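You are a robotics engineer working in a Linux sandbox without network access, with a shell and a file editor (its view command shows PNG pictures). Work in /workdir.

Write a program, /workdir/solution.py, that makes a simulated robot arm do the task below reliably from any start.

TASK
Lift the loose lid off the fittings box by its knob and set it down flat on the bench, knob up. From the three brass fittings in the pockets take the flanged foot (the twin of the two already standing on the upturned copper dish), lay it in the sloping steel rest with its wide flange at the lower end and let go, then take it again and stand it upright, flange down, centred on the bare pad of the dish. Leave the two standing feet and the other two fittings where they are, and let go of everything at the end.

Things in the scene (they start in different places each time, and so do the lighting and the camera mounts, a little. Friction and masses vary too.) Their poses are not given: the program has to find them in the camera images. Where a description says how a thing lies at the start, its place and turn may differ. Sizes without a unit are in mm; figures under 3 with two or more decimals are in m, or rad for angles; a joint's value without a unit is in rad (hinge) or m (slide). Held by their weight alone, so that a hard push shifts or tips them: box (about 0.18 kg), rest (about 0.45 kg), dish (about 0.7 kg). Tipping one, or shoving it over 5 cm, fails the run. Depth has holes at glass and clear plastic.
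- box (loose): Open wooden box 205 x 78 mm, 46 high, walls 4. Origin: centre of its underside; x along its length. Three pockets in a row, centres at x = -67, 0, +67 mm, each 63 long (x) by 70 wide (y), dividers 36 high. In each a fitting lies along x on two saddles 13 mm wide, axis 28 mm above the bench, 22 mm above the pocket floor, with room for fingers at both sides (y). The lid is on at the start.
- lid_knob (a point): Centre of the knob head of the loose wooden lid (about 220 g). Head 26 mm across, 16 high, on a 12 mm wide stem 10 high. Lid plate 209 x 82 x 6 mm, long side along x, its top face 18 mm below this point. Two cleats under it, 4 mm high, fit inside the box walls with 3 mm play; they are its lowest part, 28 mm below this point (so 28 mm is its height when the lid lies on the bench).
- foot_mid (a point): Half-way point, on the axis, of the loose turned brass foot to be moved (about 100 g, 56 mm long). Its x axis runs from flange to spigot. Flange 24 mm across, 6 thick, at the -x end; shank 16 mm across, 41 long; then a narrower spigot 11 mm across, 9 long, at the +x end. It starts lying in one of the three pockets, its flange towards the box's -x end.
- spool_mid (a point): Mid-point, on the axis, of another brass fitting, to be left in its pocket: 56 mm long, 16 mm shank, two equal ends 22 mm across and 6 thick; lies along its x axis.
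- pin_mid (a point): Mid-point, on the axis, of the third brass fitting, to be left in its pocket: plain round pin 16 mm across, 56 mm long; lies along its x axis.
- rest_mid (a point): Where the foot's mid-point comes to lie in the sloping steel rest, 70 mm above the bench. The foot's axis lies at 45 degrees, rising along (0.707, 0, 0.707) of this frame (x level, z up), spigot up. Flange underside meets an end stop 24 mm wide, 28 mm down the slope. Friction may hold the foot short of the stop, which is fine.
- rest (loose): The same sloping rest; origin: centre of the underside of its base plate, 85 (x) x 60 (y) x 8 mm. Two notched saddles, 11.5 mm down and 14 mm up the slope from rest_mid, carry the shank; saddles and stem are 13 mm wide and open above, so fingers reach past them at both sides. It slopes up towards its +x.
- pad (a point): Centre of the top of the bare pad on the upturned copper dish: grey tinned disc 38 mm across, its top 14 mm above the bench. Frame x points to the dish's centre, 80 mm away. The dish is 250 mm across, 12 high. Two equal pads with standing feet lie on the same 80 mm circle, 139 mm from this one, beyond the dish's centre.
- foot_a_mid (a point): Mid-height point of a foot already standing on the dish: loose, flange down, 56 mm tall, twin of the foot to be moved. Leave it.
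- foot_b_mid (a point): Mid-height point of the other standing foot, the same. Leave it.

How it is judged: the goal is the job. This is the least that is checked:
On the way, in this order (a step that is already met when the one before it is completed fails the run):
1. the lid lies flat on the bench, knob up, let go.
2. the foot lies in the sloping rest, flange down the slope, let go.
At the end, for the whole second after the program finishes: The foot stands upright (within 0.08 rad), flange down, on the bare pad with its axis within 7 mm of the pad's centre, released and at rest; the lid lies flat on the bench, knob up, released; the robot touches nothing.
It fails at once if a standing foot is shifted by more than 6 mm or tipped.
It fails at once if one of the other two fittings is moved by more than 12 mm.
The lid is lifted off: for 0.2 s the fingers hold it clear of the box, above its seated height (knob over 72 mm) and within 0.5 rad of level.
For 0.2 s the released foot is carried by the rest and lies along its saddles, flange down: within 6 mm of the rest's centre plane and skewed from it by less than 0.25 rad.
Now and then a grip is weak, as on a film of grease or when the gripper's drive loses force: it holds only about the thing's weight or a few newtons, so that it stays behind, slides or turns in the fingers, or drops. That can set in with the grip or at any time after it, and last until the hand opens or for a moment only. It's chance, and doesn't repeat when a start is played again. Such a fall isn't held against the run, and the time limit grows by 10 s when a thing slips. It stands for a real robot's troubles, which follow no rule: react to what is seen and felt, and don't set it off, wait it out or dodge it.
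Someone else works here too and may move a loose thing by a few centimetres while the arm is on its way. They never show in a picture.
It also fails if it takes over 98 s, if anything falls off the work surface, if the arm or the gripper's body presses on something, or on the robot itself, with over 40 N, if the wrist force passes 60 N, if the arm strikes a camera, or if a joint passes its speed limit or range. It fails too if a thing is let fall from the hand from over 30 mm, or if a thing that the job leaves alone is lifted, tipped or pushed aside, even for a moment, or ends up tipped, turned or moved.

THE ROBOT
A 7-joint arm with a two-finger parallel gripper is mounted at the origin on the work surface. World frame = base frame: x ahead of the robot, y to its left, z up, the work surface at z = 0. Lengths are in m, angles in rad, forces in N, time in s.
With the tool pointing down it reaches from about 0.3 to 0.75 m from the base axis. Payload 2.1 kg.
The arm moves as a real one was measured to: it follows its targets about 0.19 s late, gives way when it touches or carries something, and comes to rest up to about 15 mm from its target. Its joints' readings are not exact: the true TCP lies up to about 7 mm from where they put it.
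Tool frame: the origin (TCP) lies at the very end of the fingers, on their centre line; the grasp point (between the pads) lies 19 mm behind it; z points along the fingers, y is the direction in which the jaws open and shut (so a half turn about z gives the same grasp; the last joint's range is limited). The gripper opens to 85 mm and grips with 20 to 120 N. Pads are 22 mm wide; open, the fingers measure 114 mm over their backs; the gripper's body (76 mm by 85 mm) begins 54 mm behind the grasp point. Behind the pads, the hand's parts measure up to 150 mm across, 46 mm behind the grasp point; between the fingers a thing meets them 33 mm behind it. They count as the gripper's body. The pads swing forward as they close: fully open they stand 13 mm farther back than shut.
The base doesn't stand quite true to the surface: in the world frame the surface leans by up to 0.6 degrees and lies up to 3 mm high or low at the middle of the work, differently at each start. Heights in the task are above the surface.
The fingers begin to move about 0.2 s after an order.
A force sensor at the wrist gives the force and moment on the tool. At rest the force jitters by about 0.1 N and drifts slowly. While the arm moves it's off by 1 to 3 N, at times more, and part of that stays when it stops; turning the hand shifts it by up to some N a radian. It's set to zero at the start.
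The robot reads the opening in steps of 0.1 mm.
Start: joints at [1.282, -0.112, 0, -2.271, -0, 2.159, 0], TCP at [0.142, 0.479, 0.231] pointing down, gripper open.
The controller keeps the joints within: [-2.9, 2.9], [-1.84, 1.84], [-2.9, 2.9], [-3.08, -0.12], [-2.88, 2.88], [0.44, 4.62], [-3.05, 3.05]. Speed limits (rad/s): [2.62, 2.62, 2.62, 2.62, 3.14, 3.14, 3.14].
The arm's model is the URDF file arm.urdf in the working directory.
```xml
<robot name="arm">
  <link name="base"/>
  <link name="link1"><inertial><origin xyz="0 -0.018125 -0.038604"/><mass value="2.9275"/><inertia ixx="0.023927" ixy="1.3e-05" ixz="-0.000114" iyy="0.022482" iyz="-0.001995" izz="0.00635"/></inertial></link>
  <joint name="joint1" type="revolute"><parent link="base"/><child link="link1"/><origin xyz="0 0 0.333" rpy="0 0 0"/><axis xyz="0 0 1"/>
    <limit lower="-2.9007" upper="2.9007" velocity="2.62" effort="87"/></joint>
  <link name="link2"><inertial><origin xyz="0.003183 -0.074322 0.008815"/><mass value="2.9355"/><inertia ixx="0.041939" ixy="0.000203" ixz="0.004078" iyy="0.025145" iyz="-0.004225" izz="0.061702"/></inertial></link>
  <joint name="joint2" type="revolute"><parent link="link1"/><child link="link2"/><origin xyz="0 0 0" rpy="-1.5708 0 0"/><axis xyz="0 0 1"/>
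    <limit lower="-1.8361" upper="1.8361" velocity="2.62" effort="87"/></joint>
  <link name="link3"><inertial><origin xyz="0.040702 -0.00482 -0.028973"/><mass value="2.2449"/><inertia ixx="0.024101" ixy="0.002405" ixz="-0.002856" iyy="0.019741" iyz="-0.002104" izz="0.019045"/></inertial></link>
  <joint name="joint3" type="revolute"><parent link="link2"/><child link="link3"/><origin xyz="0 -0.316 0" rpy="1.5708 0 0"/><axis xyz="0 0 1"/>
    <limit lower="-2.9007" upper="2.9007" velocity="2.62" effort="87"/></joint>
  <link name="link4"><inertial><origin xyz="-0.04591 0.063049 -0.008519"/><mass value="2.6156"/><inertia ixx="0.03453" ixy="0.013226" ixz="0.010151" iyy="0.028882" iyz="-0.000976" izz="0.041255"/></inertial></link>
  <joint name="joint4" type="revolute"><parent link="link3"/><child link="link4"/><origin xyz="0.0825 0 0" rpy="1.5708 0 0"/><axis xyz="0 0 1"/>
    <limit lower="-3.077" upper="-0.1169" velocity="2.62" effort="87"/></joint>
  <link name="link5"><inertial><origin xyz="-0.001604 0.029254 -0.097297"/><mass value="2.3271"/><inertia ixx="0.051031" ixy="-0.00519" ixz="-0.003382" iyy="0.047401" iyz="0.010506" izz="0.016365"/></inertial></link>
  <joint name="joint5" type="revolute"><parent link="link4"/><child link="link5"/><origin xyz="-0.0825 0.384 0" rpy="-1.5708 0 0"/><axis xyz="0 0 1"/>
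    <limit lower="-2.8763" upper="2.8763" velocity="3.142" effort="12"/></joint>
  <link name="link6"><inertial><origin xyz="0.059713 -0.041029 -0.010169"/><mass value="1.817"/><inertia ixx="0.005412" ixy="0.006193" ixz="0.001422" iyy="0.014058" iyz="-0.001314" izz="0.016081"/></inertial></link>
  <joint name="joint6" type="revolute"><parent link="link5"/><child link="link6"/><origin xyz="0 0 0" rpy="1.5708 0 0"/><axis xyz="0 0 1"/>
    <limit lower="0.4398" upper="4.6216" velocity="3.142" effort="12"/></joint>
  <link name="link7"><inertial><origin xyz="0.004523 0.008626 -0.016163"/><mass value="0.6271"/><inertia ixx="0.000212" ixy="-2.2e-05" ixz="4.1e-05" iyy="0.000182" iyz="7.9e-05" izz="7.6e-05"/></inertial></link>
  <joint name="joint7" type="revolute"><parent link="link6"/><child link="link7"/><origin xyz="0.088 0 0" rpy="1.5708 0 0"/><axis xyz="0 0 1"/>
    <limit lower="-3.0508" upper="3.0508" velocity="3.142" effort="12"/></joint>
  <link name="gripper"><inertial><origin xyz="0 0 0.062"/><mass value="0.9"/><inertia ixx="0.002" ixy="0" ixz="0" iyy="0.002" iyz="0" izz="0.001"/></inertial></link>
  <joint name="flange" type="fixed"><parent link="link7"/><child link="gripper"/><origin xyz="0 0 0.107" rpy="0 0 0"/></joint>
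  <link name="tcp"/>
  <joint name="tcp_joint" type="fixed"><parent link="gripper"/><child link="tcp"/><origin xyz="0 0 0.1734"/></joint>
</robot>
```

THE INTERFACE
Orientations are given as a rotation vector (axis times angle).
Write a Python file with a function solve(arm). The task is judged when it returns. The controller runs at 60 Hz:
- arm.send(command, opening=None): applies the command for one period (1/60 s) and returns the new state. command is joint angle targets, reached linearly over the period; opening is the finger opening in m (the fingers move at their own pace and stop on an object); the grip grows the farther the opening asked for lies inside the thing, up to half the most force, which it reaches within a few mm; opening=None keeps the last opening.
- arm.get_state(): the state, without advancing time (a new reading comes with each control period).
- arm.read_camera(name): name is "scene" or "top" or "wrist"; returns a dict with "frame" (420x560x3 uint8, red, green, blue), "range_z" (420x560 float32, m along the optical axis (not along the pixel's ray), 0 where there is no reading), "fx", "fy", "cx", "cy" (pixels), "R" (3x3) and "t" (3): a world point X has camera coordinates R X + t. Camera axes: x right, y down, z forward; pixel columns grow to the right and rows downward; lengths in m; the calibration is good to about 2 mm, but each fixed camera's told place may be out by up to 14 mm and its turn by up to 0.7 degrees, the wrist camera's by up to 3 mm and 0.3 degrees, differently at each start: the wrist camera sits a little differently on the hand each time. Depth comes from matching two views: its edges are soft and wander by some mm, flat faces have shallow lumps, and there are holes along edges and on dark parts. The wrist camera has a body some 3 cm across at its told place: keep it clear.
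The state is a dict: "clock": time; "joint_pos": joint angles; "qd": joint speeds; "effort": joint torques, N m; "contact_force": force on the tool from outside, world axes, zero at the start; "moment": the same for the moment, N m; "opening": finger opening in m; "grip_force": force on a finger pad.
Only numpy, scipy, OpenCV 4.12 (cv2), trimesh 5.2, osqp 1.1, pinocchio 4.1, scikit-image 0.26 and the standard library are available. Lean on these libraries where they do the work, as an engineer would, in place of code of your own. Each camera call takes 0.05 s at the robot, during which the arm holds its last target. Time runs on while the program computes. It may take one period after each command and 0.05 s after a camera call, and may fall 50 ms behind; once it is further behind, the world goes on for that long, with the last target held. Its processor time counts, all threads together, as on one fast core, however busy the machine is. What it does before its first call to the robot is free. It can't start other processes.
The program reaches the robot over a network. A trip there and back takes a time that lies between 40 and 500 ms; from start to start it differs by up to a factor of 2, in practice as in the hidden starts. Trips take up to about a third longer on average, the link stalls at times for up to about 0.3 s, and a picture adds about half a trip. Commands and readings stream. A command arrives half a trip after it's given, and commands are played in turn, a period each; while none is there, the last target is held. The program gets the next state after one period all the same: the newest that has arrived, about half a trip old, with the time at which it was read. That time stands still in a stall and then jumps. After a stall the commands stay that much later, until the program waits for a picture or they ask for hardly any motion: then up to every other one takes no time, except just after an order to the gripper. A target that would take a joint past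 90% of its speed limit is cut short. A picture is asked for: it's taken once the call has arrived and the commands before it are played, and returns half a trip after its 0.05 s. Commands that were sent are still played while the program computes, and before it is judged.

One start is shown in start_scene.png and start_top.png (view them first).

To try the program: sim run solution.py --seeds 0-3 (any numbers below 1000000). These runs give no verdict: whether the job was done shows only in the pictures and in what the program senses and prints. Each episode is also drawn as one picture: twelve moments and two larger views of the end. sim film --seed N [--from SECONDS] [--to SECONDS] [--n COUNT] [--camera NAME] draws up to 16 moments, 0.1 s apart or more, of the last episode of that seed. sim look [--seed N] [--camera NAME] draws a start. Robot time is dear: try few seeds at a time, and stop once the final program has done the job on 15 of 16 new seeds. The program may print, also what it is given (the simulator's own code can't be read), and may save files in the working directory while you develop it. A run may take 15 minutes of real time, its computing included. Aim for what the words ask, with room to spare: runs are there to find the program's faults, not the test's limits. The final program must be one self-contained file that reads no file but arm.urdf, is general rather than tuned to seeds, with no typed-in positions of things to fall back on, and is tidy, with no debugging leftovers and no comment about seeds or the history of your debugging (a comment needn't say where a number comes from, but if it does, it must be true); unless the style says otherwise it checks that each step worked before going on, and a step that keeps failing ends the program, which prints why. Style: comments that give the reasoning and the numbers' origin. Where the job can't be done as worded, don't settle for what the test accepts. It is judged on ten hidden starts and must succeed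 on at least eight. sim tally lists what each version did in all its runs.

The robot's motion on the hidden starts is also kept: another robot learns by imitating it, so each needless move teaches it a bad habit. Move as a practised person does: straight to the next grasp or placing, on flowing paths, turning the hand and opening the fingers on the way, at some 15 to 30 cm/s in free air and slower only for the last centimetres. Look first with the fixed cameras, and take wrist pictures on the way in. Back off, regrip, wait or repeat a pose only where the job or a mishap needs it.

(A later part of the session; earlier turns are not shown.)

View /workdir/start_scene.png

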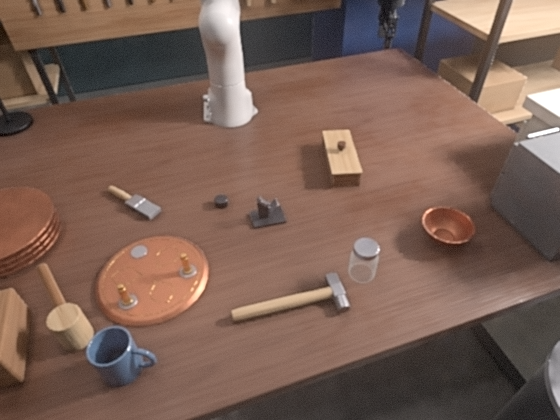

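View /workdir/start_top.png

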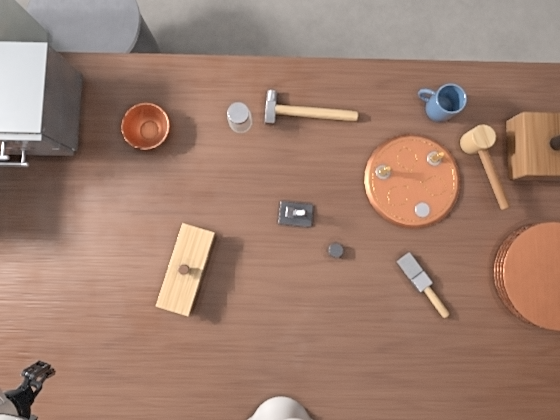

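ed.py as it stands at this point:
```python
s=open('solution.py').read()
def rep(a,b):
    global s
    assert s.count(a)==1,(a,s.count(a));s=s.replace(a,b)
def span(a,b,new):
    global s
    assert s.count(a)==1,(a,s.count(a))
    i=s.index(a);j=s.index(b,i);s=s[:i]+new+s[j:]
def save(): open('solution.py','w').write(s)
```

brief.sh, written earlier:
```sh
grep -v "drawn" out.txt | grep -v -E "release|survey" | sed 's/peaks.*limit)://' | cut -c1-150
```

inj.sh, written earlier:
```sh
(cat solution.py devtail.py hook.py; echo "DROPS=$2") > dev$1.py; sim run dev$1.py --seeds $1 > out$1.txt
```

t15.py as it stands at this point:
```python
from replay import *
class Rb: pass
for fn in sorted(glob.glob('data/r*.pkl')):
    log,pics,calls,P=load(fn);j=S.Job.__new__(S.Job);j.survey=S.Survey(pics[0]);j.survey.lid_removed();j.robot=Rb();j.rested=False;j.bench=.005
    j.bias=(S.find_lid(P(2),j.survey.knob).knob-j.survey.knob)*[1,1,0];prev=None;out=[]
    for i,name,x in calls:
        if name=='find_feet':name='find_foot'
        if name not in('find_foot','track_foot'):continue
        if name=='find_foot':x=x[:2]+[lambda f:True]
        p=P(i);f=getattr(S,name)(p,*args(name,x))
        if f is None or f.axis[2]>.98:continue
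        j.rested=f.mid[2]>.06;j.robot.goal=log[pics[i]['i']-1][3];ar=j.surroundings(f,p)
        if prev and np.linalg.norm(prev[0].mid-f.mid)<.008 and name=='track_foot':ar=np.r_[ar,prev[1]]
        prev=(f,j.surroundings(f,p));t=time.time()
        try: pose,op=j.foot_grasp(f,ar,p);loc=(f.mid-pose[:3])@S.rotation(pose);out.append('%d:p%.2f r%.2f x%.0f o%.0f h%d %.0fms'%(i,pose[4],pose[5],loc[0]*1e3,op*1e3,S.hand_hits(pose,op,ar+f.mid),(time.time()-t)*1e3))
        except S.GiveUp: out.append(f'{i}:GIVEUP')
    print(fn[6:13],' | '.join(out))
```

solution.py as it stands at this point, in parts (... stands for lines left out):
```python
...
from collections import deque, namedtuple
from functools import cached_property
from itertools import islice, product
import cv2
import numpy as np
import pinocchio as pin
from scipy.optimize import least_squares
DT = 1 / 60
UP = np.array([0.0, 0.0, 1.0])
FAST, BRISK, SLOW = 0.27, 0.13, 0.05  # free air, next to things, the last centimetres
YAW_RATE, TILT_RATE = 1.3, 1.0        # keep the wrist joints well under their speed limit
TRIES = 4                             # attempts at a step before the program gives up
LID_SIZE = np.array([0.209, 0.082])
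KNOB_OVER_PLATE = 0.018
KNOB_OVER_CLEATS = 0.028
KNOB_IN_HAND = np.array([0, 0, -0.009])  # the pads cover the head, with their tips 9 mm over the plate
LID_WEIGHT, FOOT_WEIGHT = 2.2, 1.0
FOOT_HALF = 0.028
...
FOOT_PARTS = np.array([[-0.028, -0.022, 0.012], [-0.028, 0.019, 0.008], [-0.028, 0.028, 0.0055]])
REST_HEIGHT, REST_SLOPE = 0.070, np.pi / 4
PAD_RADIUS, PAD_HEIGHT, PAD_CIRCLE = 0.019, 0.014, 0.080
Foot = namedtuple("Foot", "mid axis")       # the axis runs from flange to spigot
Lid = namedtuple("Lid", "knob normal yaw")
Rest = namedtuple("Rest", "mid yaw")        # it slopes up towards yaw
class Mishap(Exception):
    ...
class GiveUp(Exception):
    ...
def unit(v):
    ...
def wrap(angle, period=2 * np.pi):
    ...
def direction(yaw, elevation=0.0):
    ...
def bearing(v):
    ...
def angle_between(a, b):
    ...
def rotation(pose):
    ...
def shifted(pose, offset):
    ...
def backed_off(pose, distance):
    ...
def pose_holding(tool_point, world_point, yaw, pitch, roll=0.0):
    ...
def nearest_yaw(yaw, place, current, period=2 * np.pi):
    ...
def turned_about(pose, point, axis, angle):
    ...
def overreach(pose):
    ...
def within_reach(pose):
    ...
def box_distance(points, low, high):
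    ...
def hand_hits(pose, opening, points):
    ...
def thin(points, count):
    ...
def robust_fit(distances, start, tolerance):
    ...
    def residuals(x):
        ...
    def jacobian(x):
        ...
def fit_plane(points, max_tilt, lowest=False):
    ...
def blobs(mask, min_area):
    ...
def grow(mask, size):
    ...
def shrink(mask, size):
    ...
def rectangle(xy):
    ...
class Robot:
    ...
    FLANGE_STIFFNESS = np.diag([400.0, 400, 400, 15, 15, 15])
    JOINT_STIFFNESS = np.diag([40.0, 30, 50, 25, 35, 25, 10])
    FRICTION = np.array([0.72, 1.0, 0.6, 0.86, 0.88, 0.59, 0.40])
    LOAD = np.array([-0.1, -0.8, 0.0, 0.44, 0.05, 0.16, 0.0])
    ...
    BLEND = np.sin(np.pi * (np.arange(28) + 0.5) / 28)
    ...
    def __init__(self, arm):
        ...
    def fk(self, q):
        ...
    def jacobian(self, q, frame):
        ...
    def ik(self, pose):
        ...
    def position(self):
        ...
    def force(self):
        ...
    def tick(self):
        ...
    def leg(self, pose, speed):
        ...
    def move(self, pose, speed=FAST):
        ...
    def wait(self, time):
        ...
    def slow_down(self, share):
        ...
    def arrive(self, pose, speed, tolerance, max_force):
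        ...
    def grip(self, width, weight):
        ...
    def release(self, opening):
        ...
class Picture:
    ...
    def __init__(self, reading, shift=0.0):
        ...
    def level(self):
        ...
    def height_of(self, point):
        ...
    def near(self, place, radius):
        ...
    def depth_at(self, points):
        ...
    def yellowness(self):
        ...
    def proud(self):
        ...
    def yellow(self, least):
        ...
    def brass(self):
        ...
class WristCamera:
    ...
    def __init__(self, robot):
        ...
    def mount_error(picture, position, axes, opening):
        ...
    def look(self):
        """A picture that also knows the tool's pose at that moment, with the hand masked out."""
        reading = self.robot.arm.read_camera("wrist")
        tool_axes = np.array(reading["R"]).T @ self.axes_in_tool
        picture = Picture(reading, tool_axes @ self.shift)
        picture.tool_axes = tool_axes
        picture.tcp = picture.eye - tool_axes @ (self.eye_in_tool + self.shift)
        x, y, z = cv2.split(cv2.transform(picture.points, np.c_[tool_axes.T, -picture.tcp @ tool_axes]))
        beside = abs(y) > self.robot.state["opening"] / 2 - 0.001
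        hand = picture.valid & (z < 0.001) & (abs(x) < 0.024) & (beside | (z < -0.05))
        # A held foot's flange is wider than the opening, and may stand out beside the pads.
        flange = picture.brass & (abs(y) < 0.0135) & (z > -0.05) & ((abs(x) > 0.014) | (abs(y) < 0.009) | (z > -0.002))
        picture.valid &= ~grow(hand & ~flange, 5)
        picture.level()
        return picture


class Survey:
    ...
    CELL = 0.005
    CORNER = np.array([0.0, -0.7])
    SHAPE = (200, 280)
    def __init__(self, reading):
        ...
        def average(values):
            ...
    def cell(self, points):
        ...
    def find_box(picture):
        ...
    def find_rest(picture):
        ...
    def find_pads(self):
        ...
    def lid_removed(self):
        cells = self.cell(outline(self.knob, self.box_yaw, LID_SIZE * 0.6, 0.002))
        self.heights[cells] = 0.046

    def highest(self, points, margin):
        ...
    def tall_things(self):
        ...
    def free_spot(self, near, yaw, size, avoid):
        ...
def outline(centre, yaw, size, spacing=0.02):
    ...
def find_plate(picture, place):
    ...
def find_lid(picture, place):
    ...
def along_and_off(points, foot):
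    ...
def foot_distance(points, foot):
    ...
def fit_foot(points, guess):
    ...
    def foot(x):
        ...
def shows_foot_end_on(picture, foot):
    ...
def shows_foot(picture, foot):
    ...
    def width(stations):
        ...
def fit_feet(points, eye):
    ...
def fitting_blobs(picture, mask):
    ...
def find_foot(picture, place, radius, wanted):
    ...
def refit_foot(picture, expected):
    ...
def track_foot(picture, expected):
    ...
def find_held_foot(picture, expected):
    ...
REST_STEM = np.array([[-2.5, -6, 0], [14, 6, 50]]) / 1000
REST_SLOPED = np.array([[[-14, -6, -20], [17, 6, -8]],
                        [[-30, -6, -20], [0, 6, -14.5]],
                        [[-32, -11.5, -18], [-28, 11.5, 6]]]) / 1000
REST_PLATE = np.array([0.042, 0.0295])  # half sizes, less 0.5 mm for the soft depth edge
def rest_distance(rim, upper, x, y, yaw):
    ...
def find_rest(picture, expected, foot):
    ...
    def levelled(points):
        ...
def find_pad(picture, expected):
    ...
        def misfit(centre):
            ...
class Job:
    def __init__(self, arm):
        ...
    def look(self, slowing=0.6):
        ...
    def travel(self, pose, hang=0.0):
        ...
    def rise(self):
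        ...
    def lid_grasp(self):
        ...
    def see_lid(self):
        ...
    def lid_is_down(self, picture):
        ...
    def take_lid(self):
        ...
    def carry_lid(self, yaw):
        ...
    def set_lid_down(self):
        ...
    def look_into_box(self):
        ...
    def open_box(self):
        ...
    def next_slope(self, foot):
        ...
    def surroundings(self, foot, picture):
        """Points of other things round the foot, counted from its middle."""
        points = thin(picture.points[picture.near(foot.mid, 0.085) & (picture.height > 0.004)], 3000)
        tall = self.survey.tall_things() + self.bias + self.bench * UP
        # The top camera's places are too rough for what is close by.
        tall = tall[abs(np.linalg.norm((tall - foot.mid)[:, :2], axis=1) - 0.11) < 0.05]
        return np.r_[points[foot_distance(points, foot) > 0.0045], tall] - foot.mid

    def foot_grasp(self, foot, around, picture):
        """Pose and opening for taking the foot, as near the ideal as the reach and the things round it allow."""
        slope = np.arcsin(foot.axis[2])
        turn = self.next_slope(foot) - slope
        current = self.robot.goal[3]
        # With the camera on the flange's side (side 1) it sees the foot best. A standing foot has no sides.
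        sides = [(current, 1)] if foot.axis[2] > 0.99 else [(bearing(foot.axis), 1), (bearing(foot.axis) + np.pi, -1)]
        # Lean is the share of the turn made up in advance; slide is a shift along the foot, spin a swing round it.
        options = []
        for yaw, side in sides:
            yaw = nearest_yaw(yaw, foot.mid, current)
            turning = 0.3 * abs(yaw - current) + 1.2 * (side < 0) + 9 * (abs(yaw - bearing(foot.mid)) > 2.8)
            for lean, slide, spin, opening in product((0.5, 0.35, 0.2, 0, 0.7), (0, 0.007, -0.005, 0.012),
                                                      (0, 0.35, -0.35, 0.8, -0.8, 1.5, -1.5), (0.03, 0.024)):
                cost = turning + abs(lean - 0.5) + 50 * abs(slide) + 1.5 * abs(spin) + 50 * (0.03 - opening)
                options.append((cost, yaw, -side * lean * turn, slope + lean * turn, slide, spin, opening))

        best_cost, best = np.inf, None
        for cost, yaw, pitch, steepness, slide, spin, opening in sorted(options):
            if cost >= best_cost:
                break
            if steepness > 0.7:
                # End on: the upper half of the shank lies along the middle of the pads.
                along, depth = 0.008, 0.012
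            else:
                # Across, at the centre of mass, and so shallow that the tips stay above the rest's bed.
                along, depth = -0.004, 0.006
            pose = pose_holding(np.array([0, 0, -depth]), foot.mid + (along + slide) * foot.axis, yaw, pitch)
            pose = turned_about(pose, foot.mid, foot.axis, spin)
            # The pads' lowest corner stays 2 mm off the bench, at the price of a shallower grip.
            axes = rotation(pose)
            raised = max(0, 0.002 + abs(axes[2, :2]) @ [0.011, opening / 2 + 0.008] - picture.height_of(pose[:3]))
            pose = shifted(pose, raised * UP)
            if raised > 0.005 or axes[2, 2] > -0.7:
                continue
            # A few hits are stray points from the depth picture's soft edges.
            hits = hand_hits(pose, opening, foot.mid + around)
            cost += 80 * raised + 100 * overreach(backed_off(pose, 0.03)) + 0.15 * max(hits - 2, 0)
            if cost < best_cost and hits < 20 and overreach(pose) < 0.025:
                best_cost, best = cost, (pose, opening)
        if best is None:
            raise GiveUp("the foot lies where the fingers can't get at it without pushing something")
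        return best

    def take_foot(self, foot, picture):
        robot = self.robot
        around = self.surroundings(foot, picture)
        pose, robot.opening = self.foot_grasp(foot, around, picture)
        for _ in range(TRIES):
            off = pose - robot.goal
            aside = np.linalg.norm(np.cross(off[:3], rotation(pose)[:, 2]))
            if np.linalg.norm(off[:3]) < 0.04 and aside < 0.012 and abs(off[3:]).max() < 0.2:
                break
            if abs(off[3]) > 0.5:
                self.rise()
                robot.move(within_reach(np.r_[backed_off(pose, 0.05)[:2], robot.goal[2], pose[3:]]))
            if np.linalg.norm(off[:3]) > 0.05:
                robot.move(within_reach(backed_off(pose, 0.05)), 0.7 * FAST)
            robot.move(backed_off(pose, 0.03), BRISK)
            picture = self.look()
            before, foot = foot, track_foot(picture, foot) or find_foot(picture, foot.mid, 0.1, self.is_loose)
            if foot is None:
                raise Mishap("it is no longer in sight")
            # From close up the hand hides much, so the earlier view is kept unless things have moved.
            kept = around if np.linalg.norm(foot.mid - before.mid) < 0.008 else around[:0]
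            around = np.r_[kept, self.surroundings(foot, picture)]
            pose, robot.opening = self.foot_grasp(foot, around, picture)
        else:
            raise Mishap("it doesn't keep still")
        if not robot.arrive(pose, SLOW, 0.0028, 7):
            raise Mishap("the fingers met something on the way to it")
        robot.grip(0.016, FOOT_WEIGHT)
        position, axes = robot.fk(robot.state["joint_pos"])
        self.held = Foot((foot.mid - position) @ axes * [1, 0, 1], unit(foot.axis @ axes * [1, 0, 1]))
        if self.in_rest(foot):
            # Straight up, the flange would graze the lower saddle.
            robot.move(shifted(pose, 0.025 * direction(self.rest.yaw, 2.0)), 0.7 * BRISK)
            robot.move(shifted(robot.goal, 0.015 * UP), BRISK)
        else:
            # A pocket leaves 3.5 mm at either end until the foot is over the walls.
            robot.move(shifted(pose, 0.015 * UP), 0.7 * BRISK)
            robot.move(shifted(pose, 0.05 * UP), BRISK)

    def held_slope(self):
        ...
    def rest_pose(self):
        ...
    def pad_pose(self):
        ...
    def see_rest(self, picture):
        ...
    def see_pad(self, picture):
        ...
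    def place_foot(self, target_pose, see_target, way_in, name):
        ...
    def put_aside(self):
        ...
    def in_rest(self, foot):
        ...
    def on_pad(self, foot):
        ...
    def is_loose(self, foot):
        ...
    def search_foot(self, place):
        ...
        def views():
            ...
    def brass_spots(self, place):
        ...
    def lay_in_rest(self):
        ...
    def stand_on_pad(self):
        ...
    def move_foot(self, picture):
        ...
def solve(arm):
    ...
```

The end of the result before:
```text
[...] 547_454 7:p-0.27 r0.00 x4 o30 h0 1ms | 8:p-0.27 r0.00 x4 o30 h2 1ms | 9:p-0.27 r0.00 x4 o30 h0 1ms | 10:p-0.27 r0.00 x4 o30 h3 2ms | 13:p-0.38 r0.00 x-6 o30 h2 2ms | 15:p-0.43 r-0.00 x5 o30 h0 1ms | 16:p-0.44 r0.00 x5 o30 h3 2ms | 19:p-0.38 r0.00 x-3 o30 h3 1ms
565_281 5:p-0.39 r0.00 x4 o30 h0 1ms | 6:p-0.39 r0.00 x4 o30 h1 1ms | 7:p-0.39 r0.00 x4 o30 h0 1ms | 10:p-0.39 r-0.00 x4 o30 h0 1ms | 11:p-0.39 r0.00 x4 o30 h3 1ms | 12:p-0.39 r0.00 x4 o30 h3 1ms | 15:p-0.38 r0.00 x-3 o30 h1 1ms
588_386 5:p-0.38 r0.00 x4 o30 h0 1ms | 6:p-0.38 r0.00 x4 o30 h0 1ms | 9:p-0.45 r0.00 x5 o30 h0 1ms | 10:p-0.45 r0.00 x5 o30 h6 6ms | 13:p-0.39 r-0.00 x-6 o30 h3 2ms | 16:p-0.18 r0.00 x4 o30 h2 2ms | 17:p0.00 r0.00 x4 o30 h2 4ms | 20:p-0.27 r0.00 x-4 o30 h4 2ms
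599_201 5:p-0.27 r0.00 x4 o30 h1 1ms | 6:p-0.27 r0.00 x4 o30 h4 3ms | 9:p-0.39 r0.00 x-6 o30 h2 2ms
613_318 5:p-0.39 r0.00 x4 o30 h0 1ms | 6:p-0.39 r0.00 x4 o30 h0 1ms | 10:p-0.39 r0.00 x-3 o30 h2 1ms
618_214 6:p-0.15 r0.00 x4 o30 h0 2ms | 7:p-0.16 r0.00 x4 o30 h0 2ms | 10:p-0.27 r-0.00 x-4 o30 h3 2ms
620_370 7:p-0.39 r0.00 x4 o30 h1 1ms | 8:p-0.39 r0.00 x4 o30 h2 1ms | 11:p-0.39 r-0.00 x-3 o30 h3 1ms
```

```bash
cd /workdir; python3 - <<'E'
from ed import *
rep('''        points = thin(picture.points[picture.near(foot.mid, 0.085) & (picture.height > 0.004)], 3000)
''','''        own = picture.near(foot.mid, 0.04)
        own[own] = foot_distance(picture.points[own], foot) < 0.002
        # The foot's soft edges trail off into points in mid-air, so they are left out with it.
        points = thin(picture.points[picture.near(foot.mid, 0.085) & (picture.height > 0.004) & ~grow(own, 11)], 3000)
''')
rep("def foot_grasp(self, foot, around, picture)","def foot_grasp(self, foot, around)")
import ed
ed.s=ed.s.replace("self.foot_grasp(foot, around, picture)","self.foot_grasp(foot, around)")
rep("        best_cost, best = np.inf, None\n","        ground = foot.mid[2] + np.min(FOOT_PARTS[:, :2] * np.sin(slope) - FOOT_PARTS[:, 2:] * np.cos(slope))\n        best_cost, best = np.inf, None\n")
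rep("stays 2 mm off the bench, at","stays 2 mm off what the foot lies on, at")
rep("max(0, 0.002 + abs(axes[2, :2]) @ [0.011, opening / 2 + 0.008] - picture.height_of(pose[:3]))","max(0, ground + 0.002 + abs(axes[2, :2]) @ [0.011, opening / 2 + 0.008] - pose[2])")
rep("hits < 20","hits < 15")
save()
E
sed -i 's/j.foot_grasp(f,ar,p)/j.foot_grasp(f,ar)/' t15.py; python3 t15.py
```

```text
407_292 6:p0.00 r0.00 x4 o30 h2 3ms | 7:p0.00 r0.00 x4 o30 h2 4ms | 10:p-0.38 r0.00 x-3 o30 h0 1ms
416_213 5:p-0.38 r0.00 x4 o30 h0 2ms | 6:p-0.38 r0.00 x4 o30 h0 2ms | 9:p-0.38 r-0.00 x-3 o30 h0 2ms
442_286 5:p-0.38 r0.00 x4 o30 h1 1ms | 6:p-0.38 r0.00 x4 o30 h3 1ms | 9:p-0.39 r0.00 x-3 o30 h0 1ms
451_290 5:p-0.38 r0.00 x4 o30 h0 1ms | 6:p-0.38 r0.00 x4 o30 h2 2ms | 7:p-0.39 r0.00 x4 o30 h0 1ms | 8:p-0.38 r0.00 x4 o30 h1 2ms | 11:p-0.39 r0.00 x-3 o30 h0 1ms
455_258 7:p-0.39 r0.00 x4 o30 h0 1ms | 8:p-0.39 r-0.00 x4 o30 h2 2ms | 9:p-0.01 r-0.35 x9 o30 h0 31ms | 10:p-0.01 r-0.35 x4 o30 h0 24ms | 11:p-0.01 r-0.35 x4 o24 h7 33ms | 12:p-0.00 r0.00 x4 o30 h0 5ms | 13:p0.00 r0.00 x9 o30 h0 12ms | 14:p-0.01 r-0.35 x9 o24 h7 35ms | 17:p-0.38 r0.00 x-3 o30 h0 1ms
471_246 5:p-0.38 r0.00 x4 o30 h0 2ms | 6:p-0.38 r0.00 x4 o30 h1 2ms | 10:p-0.38 r-0.00 x-3 o30 h0 2ms
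478_315 7:p-0.38 r0.00 x4 o30 h0 2ms | 8:p-0.39 r0.00 x4 o30 h1 2ms | 9:p-0.43 r0.00 x4 o30 h0 1ms | 10:p-0.30 r0.00 x9 o24 h11 14ms | 13:p-0.39 r0.00 x-3 o30 h0 1ms
479_420 5:p-0.39 r0.00 x4 o30 h0 1ms | 6:p-0.38 r0.00 x4 o30 h0 2ms | 9:p-0.39 r0.00 x-3 o30 h0 1ms
485_393 5:p-0.38 r0.00 x4 o30 h0 1ms | 6:p-0.38 r0.00 x4 o30 h1 2ms | 7:p-0.06 r0.00 x13 o30 h9 25ms | 8:GIVEUP | 8:p-0.06 r0.00 x13 o30 h10 23ms | 9:p-0.06 r0.00 x13 o30 h2 4ms | 10:p-0.05 r0.00 x13 o30 h10 34ms
507_378 5:p-0.39 r0.00 x4 o30 h0 1ms | 6:p-0.27 r0.00 x4 o30 h2 1ms | 9:p-0.38 r0.00 x-3 o30 h0 1ms
530_224 5:p-0.39 r0.00 x4 o30 h0 1ms | 6:p-0.39 r-0.00 x4 o30 h1 1ms | 9:p-0.38 r0.00 x-3 o30 h0 1ms | 10:p-0.60 r0.00 x-5 o24 h7 14ms | 11:GIVEUP | 14:p-0.39 r-0.00 x-3 o30 h0 1ms
540_395 6:p-0.39 r0.00 x4 o30 h0 1ms | 7:p-0.39 r0.00 x4 o30 h0 1ms | 10:p-0.38 r0.00 x-3 o30 h0 1ms | 11:p-0.38 r0.00 x-3 o30 h0 1ms | 12:p-0.38 r0.00 x-3 o30 h2 2ms
547_454 7:p-0.27 r0.00 x4 o30 h0 3ms | 8:p-0.27 r0.00 x9 o30 h0 7ms | 9:p-0.27 r0.00 x4 o30 h0 2ms | 10:p-0.27 r0.00 x4 o30 h3 3ms | 13:p-0.38 r0.00 x-3 o30 h0 1ms | 15:p-0.43 r-0.00 x4 o30 h0 1ms | 16:p-0.44 r0.00 x9 o30 h0 4ms | 19:p-0.38 r0.00 x-3 o30 h0 1ms
565_281 5:p-0.39 r0.00 x4 o30 h0 1ms | 6:p-0.39 r0.00 x4 o30 h0 1ms | 7:p-0.39 r0.00 x4 o30 h0 1ms | 10:p-0.39 r-0.00 x4 o30 h0 1ms | 11:p-0.39 r0.00 x4 o30 h0 1ms | 12:p-0.39 r0.00 x4 o30 h0 1ms | 15:p-0.38 r0.00 x-3 o30 h0 1ms
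588_386 5:p-0.38 r0.00 x4 o30 h0 1ms | 6:p-0.38 r0.00 x4 o30 h0 1ms | 9:p-0.45 r0.00 x4 o30 h0 1ms | 10:p-0.31 r0.00 x4 o24 h4 8ms | 13:p-0.39 r-0.00 x-3 o30 h0 1ms | 16:p-0.18 r0.00 x4 o30 h3 2ms | 17:p0.00 r0.00 x4 o30 h1 4ms | 20:p-0.38 r0.00 x-3 o30 h0 1ms
599_201 5:p-0.27 r0.00 x4 o30 h0 1ms | 6:p-0.27 r0.00 x4 o30 h2 1ms | 9:p-0.39 r0.00 x-3 o30 h0 1ms
613_318 5:p-0.39 r0.00 x4 o30 h0 1ms | 6:p-0.39 r0.00 x4 o30 h0 1ms | 10:p-0.39 r0.00 x-3 o30 h0 1ms
618_214 6:p-0.15 r0.00 x4 o30 h0 2ms | 7:p-0.16 r0.00 x4 o30 h2 2ms | 10:p-0.38 r0.00 x-3 o30 h0 1ms
620_370 7:p-0.39 r0.00 x4 o30 h0 1ms | 8:p-0.39 r0.00 x4 o30 h0 1ms | 11:p-0.39 r-0.00 x-3 o30 h0 1ms
```

```bash
cd /workdir; python3 - <<'E'
from ed import *
rep("        picture.valid &= ~grow(hand & ~flange, 5)\n","        picture.hand = hand & ~flange\n        picture.valid &= ~grow(picture.hand, 5)\n")
rep('''        # The foot's soft edges trail off into points in mid-air, so they are left out with it.
        points = thin(picture.points[picture.near(foot.mid, 0.085) & (picture.height > 0.004) & ~grow(own, 11)], 3000)
''','''        # The soft edges of foot and fingers trail off into points in mid-air, so they are left out too.
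        others = picture.near(foot.mid, 0.085) & (picture.height > 0.004) & ~grow(own, 11) & ~grow(picture.hand, 15)
        points = thin(picture.points[others], 3000)
''')
rep("LID_SIZE * 0.6, 0.002","LID_SIZE + 0.005, 0.003")
save()
E
python3 t15.py | cut -c1-260
```

```text
407_292 6:p-0.38 r0.00 x4 o30 h0 1ms | 7:p-0.38 r0.00 x4 o30 h0 1ms | 10:p-0.38 r0.00 x-3 o30 h0 1ms
416_213 5:p-0.38 r0.00 x4 o30 h0 1ms | 6:p-0.38 r0.00 x4 o30 h0 1ms | 9:p-0.38 r-0.00 x-3 o30 h0 1ms
442_286 5:p-0.38 r0.00 x4 o30 h0 1ms | 6:p-0.38 r0.00 x4 o30 h0 1ms | 9:p-0.39 r0.00 x-3 o30 h0 1ms
451_290 5:p-0.38 r0.00 x4 o30 h0 1ms | 6:p-0.38 r0.00 x4 o30 h0 1ms | 7:p-0.39 r0.00 x4 o30 h0 1ms | 8:p-0.38 r0.00 x4 o30 h0 1ms | 11:p-0.39 r0.00 x-3 o30 h0 1ms
455_258 7:p-0.39 r0.00 x4 o30 h0 1ms | 8:p-0.39 r-0.00 x4 o30 h0 1ms | 9:p-0.01 r-0.35 x9 o30 h0 21ms | 10:p-0.01 r-0.35 x4 o30 h0 15ms | 11:p-0.45 r0.00 x5 o24 h5 9ms | 12:p-0.00 r0.00 x4 o30 h0 3ms | 13:p0.00 r0.00 x4 o30 h0 5ms | 14:p0.00 r0.00 x4 o30 h0 4m
471_246 5:p-0.38 r0.00 x4 o30 h0 1ms | 6:p-0.38 r0.00 x4 o30 h0 1ms | 10:p-0.38 r-0.00 x-3 o30 h0 1ms
478_315 7:p-0.38 r0.00 x4 o30 h0 1ms | 8:p-0.39 r0.00 x4 o30 h0 1ms | 9:p-0.43 r0.00 x4 o30 h0 1ms | 10:p-0.43 r0.00 x4 o30 h0 1ms | 13:p-0.39 r0.00 x-3 o30 h0 1ms
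479_420 5:p-0.39 r0.00 x4 o30 h0 1ms | 6:p-0.38 r0.00 x4 o30 h0 1ms | 9:p-0.39 r0.00 x-3 o30 h0 1ms
485_393 5:p-0.38 r0.00 x4 o30 h0 1ms | 6:p-0.38 r0.00 x4 o30 h0 1ms | 7:p-0.06 r0.00 x13 o30 h9 20ms | 8:GIVEUP | 8:p-0.06 r0.00 x13 o30 h8 18ms | 9:p-0.06 r0.00 x13 o30 h2 4ms | 10:p-0.05 r0.00 x13 o30 h9 29ms
507_378 5:p-0.39 r0.00 x4 o30 h0 1ms | 6:p-0.38 r0.00 x4 o30 h0 1ms | 9:p-0.38 r0.00 x-3 o30 h0 1ms
530_224 5:p-0.39 r0.00 x4 o30 h0 1ms | 6:p-0.39 r-0.00 x4 o30 h0 1ms | 9:p-0.38 r0.00 x-3 o30 h0 1ms | 10:p-0.60 r0.00 x-5 o24 h7 14ms | 11:GIVEUP | 14:p-0.39 r-0.00 x-3 o30 h0 1ms
540_395 6:p-0.39 r0.00 x4 o30 h0 1ms | 7:p-0.39 r0.00 x4 o30 h0 1ms | 10:p-0.38 r0.00 x-3 o30 h0 1ms | 11:p-0.38 r0.00 x-3 o30 h0 1ms | 12:p-0.38 r0.00 x-3 o30 h0 1ms
547_454 7:p-0.27 r0.00 x4 o30 h0 1ms | 8:p-0.27 r0.00 x4 o30 h0 1ms | 9:p-0.27 r0.00 x4 o30 h0 1ms | 10:p-0.27 r0.00 x4 o30 h0 1ms | 13:p-0.38 r0.00 x-3 o30 h0 1ms | 15:p-0.43 r-0.00 x4 o30 h0 1ms | 16:p-0.44 r0.00 x4 o30 h0 1ms | 19:p-0.38 r0.00 x-3 o30 h0 1m
565_281 5:p-0.39 r0.00 x4 o30 h0 1ms | 6:p-0.39 r0.00 x4 o30 h0 1ms | 7:p-0.39 r0.00 x4 o30 h0 1ms | 10:p-0.39 r-0.00 x4 o30 h0 1ms | 11:p-0.39 r0.00 x4 o30 h0 1ms | 12:p-0.39 r0.00 x4 o30 h0 1ms | 15:p-0.38 r0.00 x-3 o30 h0 1ms
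588_386 5:p-0.38 r0.00 x4 o30 h0 1ms | 6:p-0.38 r0.00 x4 o30 h0 1ms | 9:p-0.45 r0.00 x4 o30 h0 1ms | 10:p-0.45 r0.00 x5 o30 h0 1ms | 13:p-0.39 r-0.00 x-3 o30 h0 1ms | 16:p-0.18 r0.00 x4 o30 h3 2ms | 17:p0.00 r0.00 x4 o30 h0 4ms | 20:p-0.38 r0.00 x-3 o30 h0 1ms
599_201 5:p-0.27 r0.00 x4 o30 h0 1ms | 6:p-0.27 r0.00 x4 o30 h0 1ms | 9:p-0.39 r0.00 x-3 o30 h0 1ms
613_318 5:p-0.39 r0.00 x4 o30 h0 2ms | 6:p-0.39 r0.00 x4 o30 h0 1ms | 10:p-0.39 r0.00 x-3 o30 h0 1ms
618_214 6:p-0.15 r0.00 x4 o30 h0 2ms | 7:p-0.16 r0.00 x4 o30 h0 2ms | 10:p-0.38 r0.00 x-3 o30 h0 1ms
620_370 7:p-0.39 r0.00 x4 o30 h0 2ms | 8:p-0.39 r0.00 x4 o30 h0 2ms | 11:p-0.39 r-0.00 x-3 o30 h0 2ms
```

```bash
cd /workdir; sed -i 's/0.15 \* max(hits - 2, 0)/0.3 * max(hits - 2, 0)/' solution.py; cat > hook.py <<'E'
def HOOK(a):
    st=dict(n=0,t=None,d=None);g=Robot.grip;snd=a.send
    def grip(s,*x):
        g(s,*x);st['n']+=1
        if st['n'] in DROPS: st['d'],st['len'],e=DROPS[st['n']];st['p']=s.pose[:3].copy();st['o']=s.state['opening']+e
    Robot.grip=grip
    def send(q,o=None):
        if st['d'] and np.linalg.norm(ROB[0].pose[:3]-st['p'])>st['d']: st['t']=len(a.log);st['d']=None
        if st['t'] and len(a.log)<st['t']+st['len']*60 and o==0: o=st['o']
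        return snd(q,o)
    a.send=send
E
sh inj.sh 19 "{1:(.04,.35,.006),3:(.1,.12,.0024)}" & sh inj.sh 20 "{1:(.052,.35,.006),4:(.1,.12,.0024)}" & sh inj.sh 16 "{2:(.07,.35,.006)}" & wait; cat out19.txt out20.txt out16.txt > out.txt; sh brief.sh | grep -v -E "find_rest \(|find_pad \[| grip 0\.[0-9]*s"; sim tally | tail -4
```

```text
seed 19: ran (37.4 s, 0.06 s of it while the program computed)
   {'wrist_N': 4.92, 'joint_speed': 0.58}
  printed:
    id 509_350
    2.1 p2 find_lid ([503.8 338.1 75.9] [-0.017 0.000 1.000] 2.900)
    2.9 p3 find_lid ([503.1 337.7 75.7] [-0.016 -0.005 1.000] 2.889)
    4.0    arrive 1.08s err [-1.1 -1.9 2.7] open 60.0 grip 0 pitch 0.00 True
    lid: it slipped out of the fingers
    7.5 p4 find_lid ([457.4 265.9 32.8] [-0.017 -0.002 1.000] 2.888)
    8.7 p5 find_foot ([505.8 336.1 32.6] [0.969 -0.246 0.017])
    9.6 p6 track_foot ([503.2 336.3 32.2] [0.969 -0.245 0.022])
    10.8    arrive 1.24s err [1.9 -1.0 2.3] open 30.0 grip 0 pitch -0.38 True
    13.5 p7 find_held_foot ([3.8 0.1 -8.7] [0.917 0.000 -0.398])
    14.3 p8 find_held_foot ([3.7 0.1 -8.7] [0.920 0.000 -0.391])
    15.4    arrive 1.05s err [-0.1 0.7 3.0] open 13.6 grip 60 pitch 0.38 True
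    16.8 p9 track_foot ([468.7 47.1 72.3] [-0.270 -0.651 0.709])
    17.8    arrive 1.01s err [-1.3 -0.2 2.9] open 30.0 grip 0 pitch -0.39 True
    foot: it slipped out of the fingers
    21.1 p10 find_foot ([523.3 -119.2 11.7] [0.077 -0.993 -0.085])
    22.3 p11 track_foot ([521.9 -118.6 11.2] [0.095 -0.992 -0.085])
    23.5    arrive 1.24s err [-0.4 -1.0 2.3] open 30.0 grip 0 pitch -0.44 True
    25.8 p12 find_held_foot ([4.3 0.1 -6.5] [0.942 0.000 -0.336])
    26.7 p13 find_held_foot ([4.4 0.0 -6.5] [0.943 0.000 -0.334])
    27.7    arrive 1.05s err [-0.0 0.8 2.8] open 13.5 grip 59 pitch 0.45 True
    29.2 p14 track_foot ([469.2 47.1 72.3] [-0.278 -0.649 0.709])
    30.2    arrive 1.01s err [-1.1 0.0 2.8] open 30.0 grip 0 pitch -0.39 True
    32.8 p15 find_held_foot ([-4.3 0.0 -5.0] [0.384 0.000 -0.923])
    33.6 p16 find_held_foot ([-4.3 0.2 -4.9] [0.388 -0.000 -0.922])
    34.6    arrive 1.04s err [-0.9 0.8 2.9] open 13.9 grip 58 pitch 0.40 True
    35.7 p17 track_foot ([581.6 -286.5 45.8] [-0.004 -0.004 1.000])
    done: the lid lies on the bench and the foot stands on the pad
1 run
seed 20: ran (49.37 s, 0.28 s of it while the program computed)
   {'wrist_N': 4.77, 'joint_speed': 0.58}; upsets: ['rest was moved 26 mm at 19.3 s']
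  printed:
    id 592_180
    2.7 p2 find_lid ([599.9 190.4 75.4] [-0.020 0.018 1.000] 2.859)
    3.7 p3 find_lid ([599.6 189.5 74.8] [-0.022 0.015 1.000] 2.858)
    4.8    arrive 1.12s err [-1.5 -1.2 2.4] open 60.0 grip 0 pitch 0.00 True
    lid: it slipped out of the fingers
    7.6 p4 find_lid ([601.2 189.1 74.9] [-0.020 0.018 1.000] 2.856)
    8.4 p5 find_lid ([600.4 189.5 74.9] [-0.020 0.020 1.000] 2.853)
    9.5    arrive 1.12s err [-1.6 -0.9 2.5] open 60.0 grip 0 pitch 0.00 True
    13.1    arrive 0.95s err [-2.0 -1.4 1.2] open 23.6 grip 59 pitch 0.00 True
    15.0 p7 find_foot ([666.8 167.3 33.6] [0.964 -0.264 0.025])
    16.1 p8 track_foot ([665.4 166.3 32.4] [0.957 -0.289 0.039])
    17.4    arrive 1.28s err [1.2 0.1 2.5] open 30.0 grip 0 pitch -0.26 True
    20.0 p9 find_held_foot ([2.9 0.3 -8.0] [0.958 -0.000 -0.286])
    20.9 p10 find_held_foot ([3.0 0.3 -8.2] [0.957 -0.000 -0.290])
    22.0    arrive 1.08s err [-0.6 1.1 2.7] open 13.6 grip 59 pitch 0.49 True
    23.6 p11 track_foot ([446.5 -56.4 72.8] [-0.132 -0.677 0.724])
    24.6    arrive 1.05s err [-0.1 0.0 3.1] open 30.0 grip 0 pitch -0.38 True
    foot: it slipped out of the fingers
    28.3 p12 find_foot None
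    29.4 p13 find_foot None
    30.7 p14 find_foot ([409.6 -224.5 13.9] [0.989 0.120 -0.092])
    33.3 p15 track_foot ([412.8 -223.3 14.4] [0.990 0.115 -0.085])
    34.8    arrive 1.52s err [1.7 0.1 2.4] open 30.0 grip 0 pitch -0.44 True
    37.7 p16 find_held_foot ([4.3 0.4 -5.5] [0.939 0.000 -0.344])
    38.8 p17 find_held_foot ([4.2 0.3 -5.4] [0.939 -0.000 -0.345])
    39.9    arrive 1.14s err [-1.4 0.3 1.3] open 13.4 grip 59 pitch 0.43 True
    41.4 p18 track_foot ([446.4 -56.3 72.8] [-0.130 -0.679 0.722])
    42.4    arrive 1.06s err [-0.3 -0.2 2.9] open 30.0 grip 0 pitch -0.38 True
    44.6 p19 find_held_foot ([-3.1 0.1 -4.1] [0.372 0.000 -0.928])
    45.4 p20 find_held_foot ([-3.1 0.3 -4.1] [0.375 -0.000 -0.927])
    46.5    arrive 1.10s err [-0.9 0.6 2.7] open 13.8 grip 58 pitch 0.38 True
    47.6 p21 track_foot ([543.5 -244.8 49.3] [-0.001 0.021 1.000])
    done: the lid lies on the bench and the foot stands on the pad
1 run
seed 16: ran (35.3 s, 0.07 s of it while the program computed)
   {'wrist_N': 5.24, 'joint_speed': 0.58}; upsets: ['rest was moved 20 mm at 2.3 s']
  printed:
    id 455_258
    2.2 p2 find_lid ([471.6 267.8 77.0] [-0.014 0.009 1.000] 3.072)
    3.0 p3 find_lid ([471.3 266.8 76.4] [-0.013 0.007 1.000] 3.084)
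    4.2    arrive 1.17s err [-1.2 -1.5 2.4] open 60.0 grip 0 pitch 0.00 True
    7.8    arrive 1.09s err [-1.3 -2.1 -0.2] open 23.6 grip 59 pitch 0.00 True
    9.6 p5 find_foot ([475.2 264.2 33.2] [0.999 -0.043 0.013])
    10.5 p6 track_foot ([475.6 264.3 32.8] [0.998 -0.054 0.016])
    11.8    arrive 1.32s err [1.6 -0.7 2.3] open 30.0 grip 0 pitch -0.38 True
    foot: it slipped out of the fingers
    14.1 p7 find_foot ([475.2 262.9 33.0] [0.998 -0.065 0.016])
    15.1 p8 track_foot ([474.8 263.9 32.7] [0.998 -0.059 0.015])
    16.5    arrive 1.32s err [1.3 -0.9 2.1] open 30.0 grip 0 pitch -0.39 True
    foot: it slipped out of the fingers
    18.8 p9 find_foot ([475.0 262.4 32.9] [0.997 -0.069 0.017])
    19.8 p10 track_foot ([474.5 263.2 32.7] [0.997 -0.071 0.011])
    21.1    arrive 1.32s err [1.3 -1.0 2.1] open 30.0 grip 0 pitch -0.39 True
    23.3 p11 find_held_foot ([1.9 0.2 -8.0] [0.916 0.000 -0.402])
    24.1 p12 find_held_foot ([1.4 -0.0 -7.9] [0.916 0.000 -0.401])
    25.4    arrive 1.23s err [-1.3 -0.7 0.9] open 13.6 grip 60 pitch 0.37 True
    26.8 p13 track_foot ([612.0 98.1 75.5] [0.380 -0.572 0.726])
    27.8    arrive 1.05s err [1.1 -0.9 2.7] open 30.0 grip 0 pitch -0.38 True
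    30.5 p14 find_held_foot ([-3.6 0.1 -5.4] [0.372 -0.000 -0.928])
    31.3 p15 find_held_foot ([-3.6 0.0 -5.2] [0.373 0.000 -0.928])
    32.4    arrive 1.14s err [-0.8 0.8 2.9] open 13.9 grip 58 pitch 0.38 True
    33.5 p16 track_foot ([590.7 -269.0 50.7] [0.006 0.023 1.000])
    done: the lid lies on the bench and the foot stands on the pad
1 run
version 14, dev19.py: 1 runs, on seeds 19; peak wrist force 5 N, highest fall 74 mm, largest shift of a thing to be left alone 0 mm
version 15, dev16.py: 1 runs, on seeds 16; peak wrist force 5 N, highest fall 1 mm, largest shift of a thing to be left alone 2 mm
version 16, dev20.py: 1 runs, on seeds 20; peak wrist force 5 N, highest fall 56 mm, largest shift of a thing to be left alone 1 mm
The program as it stands hasn't run.
```

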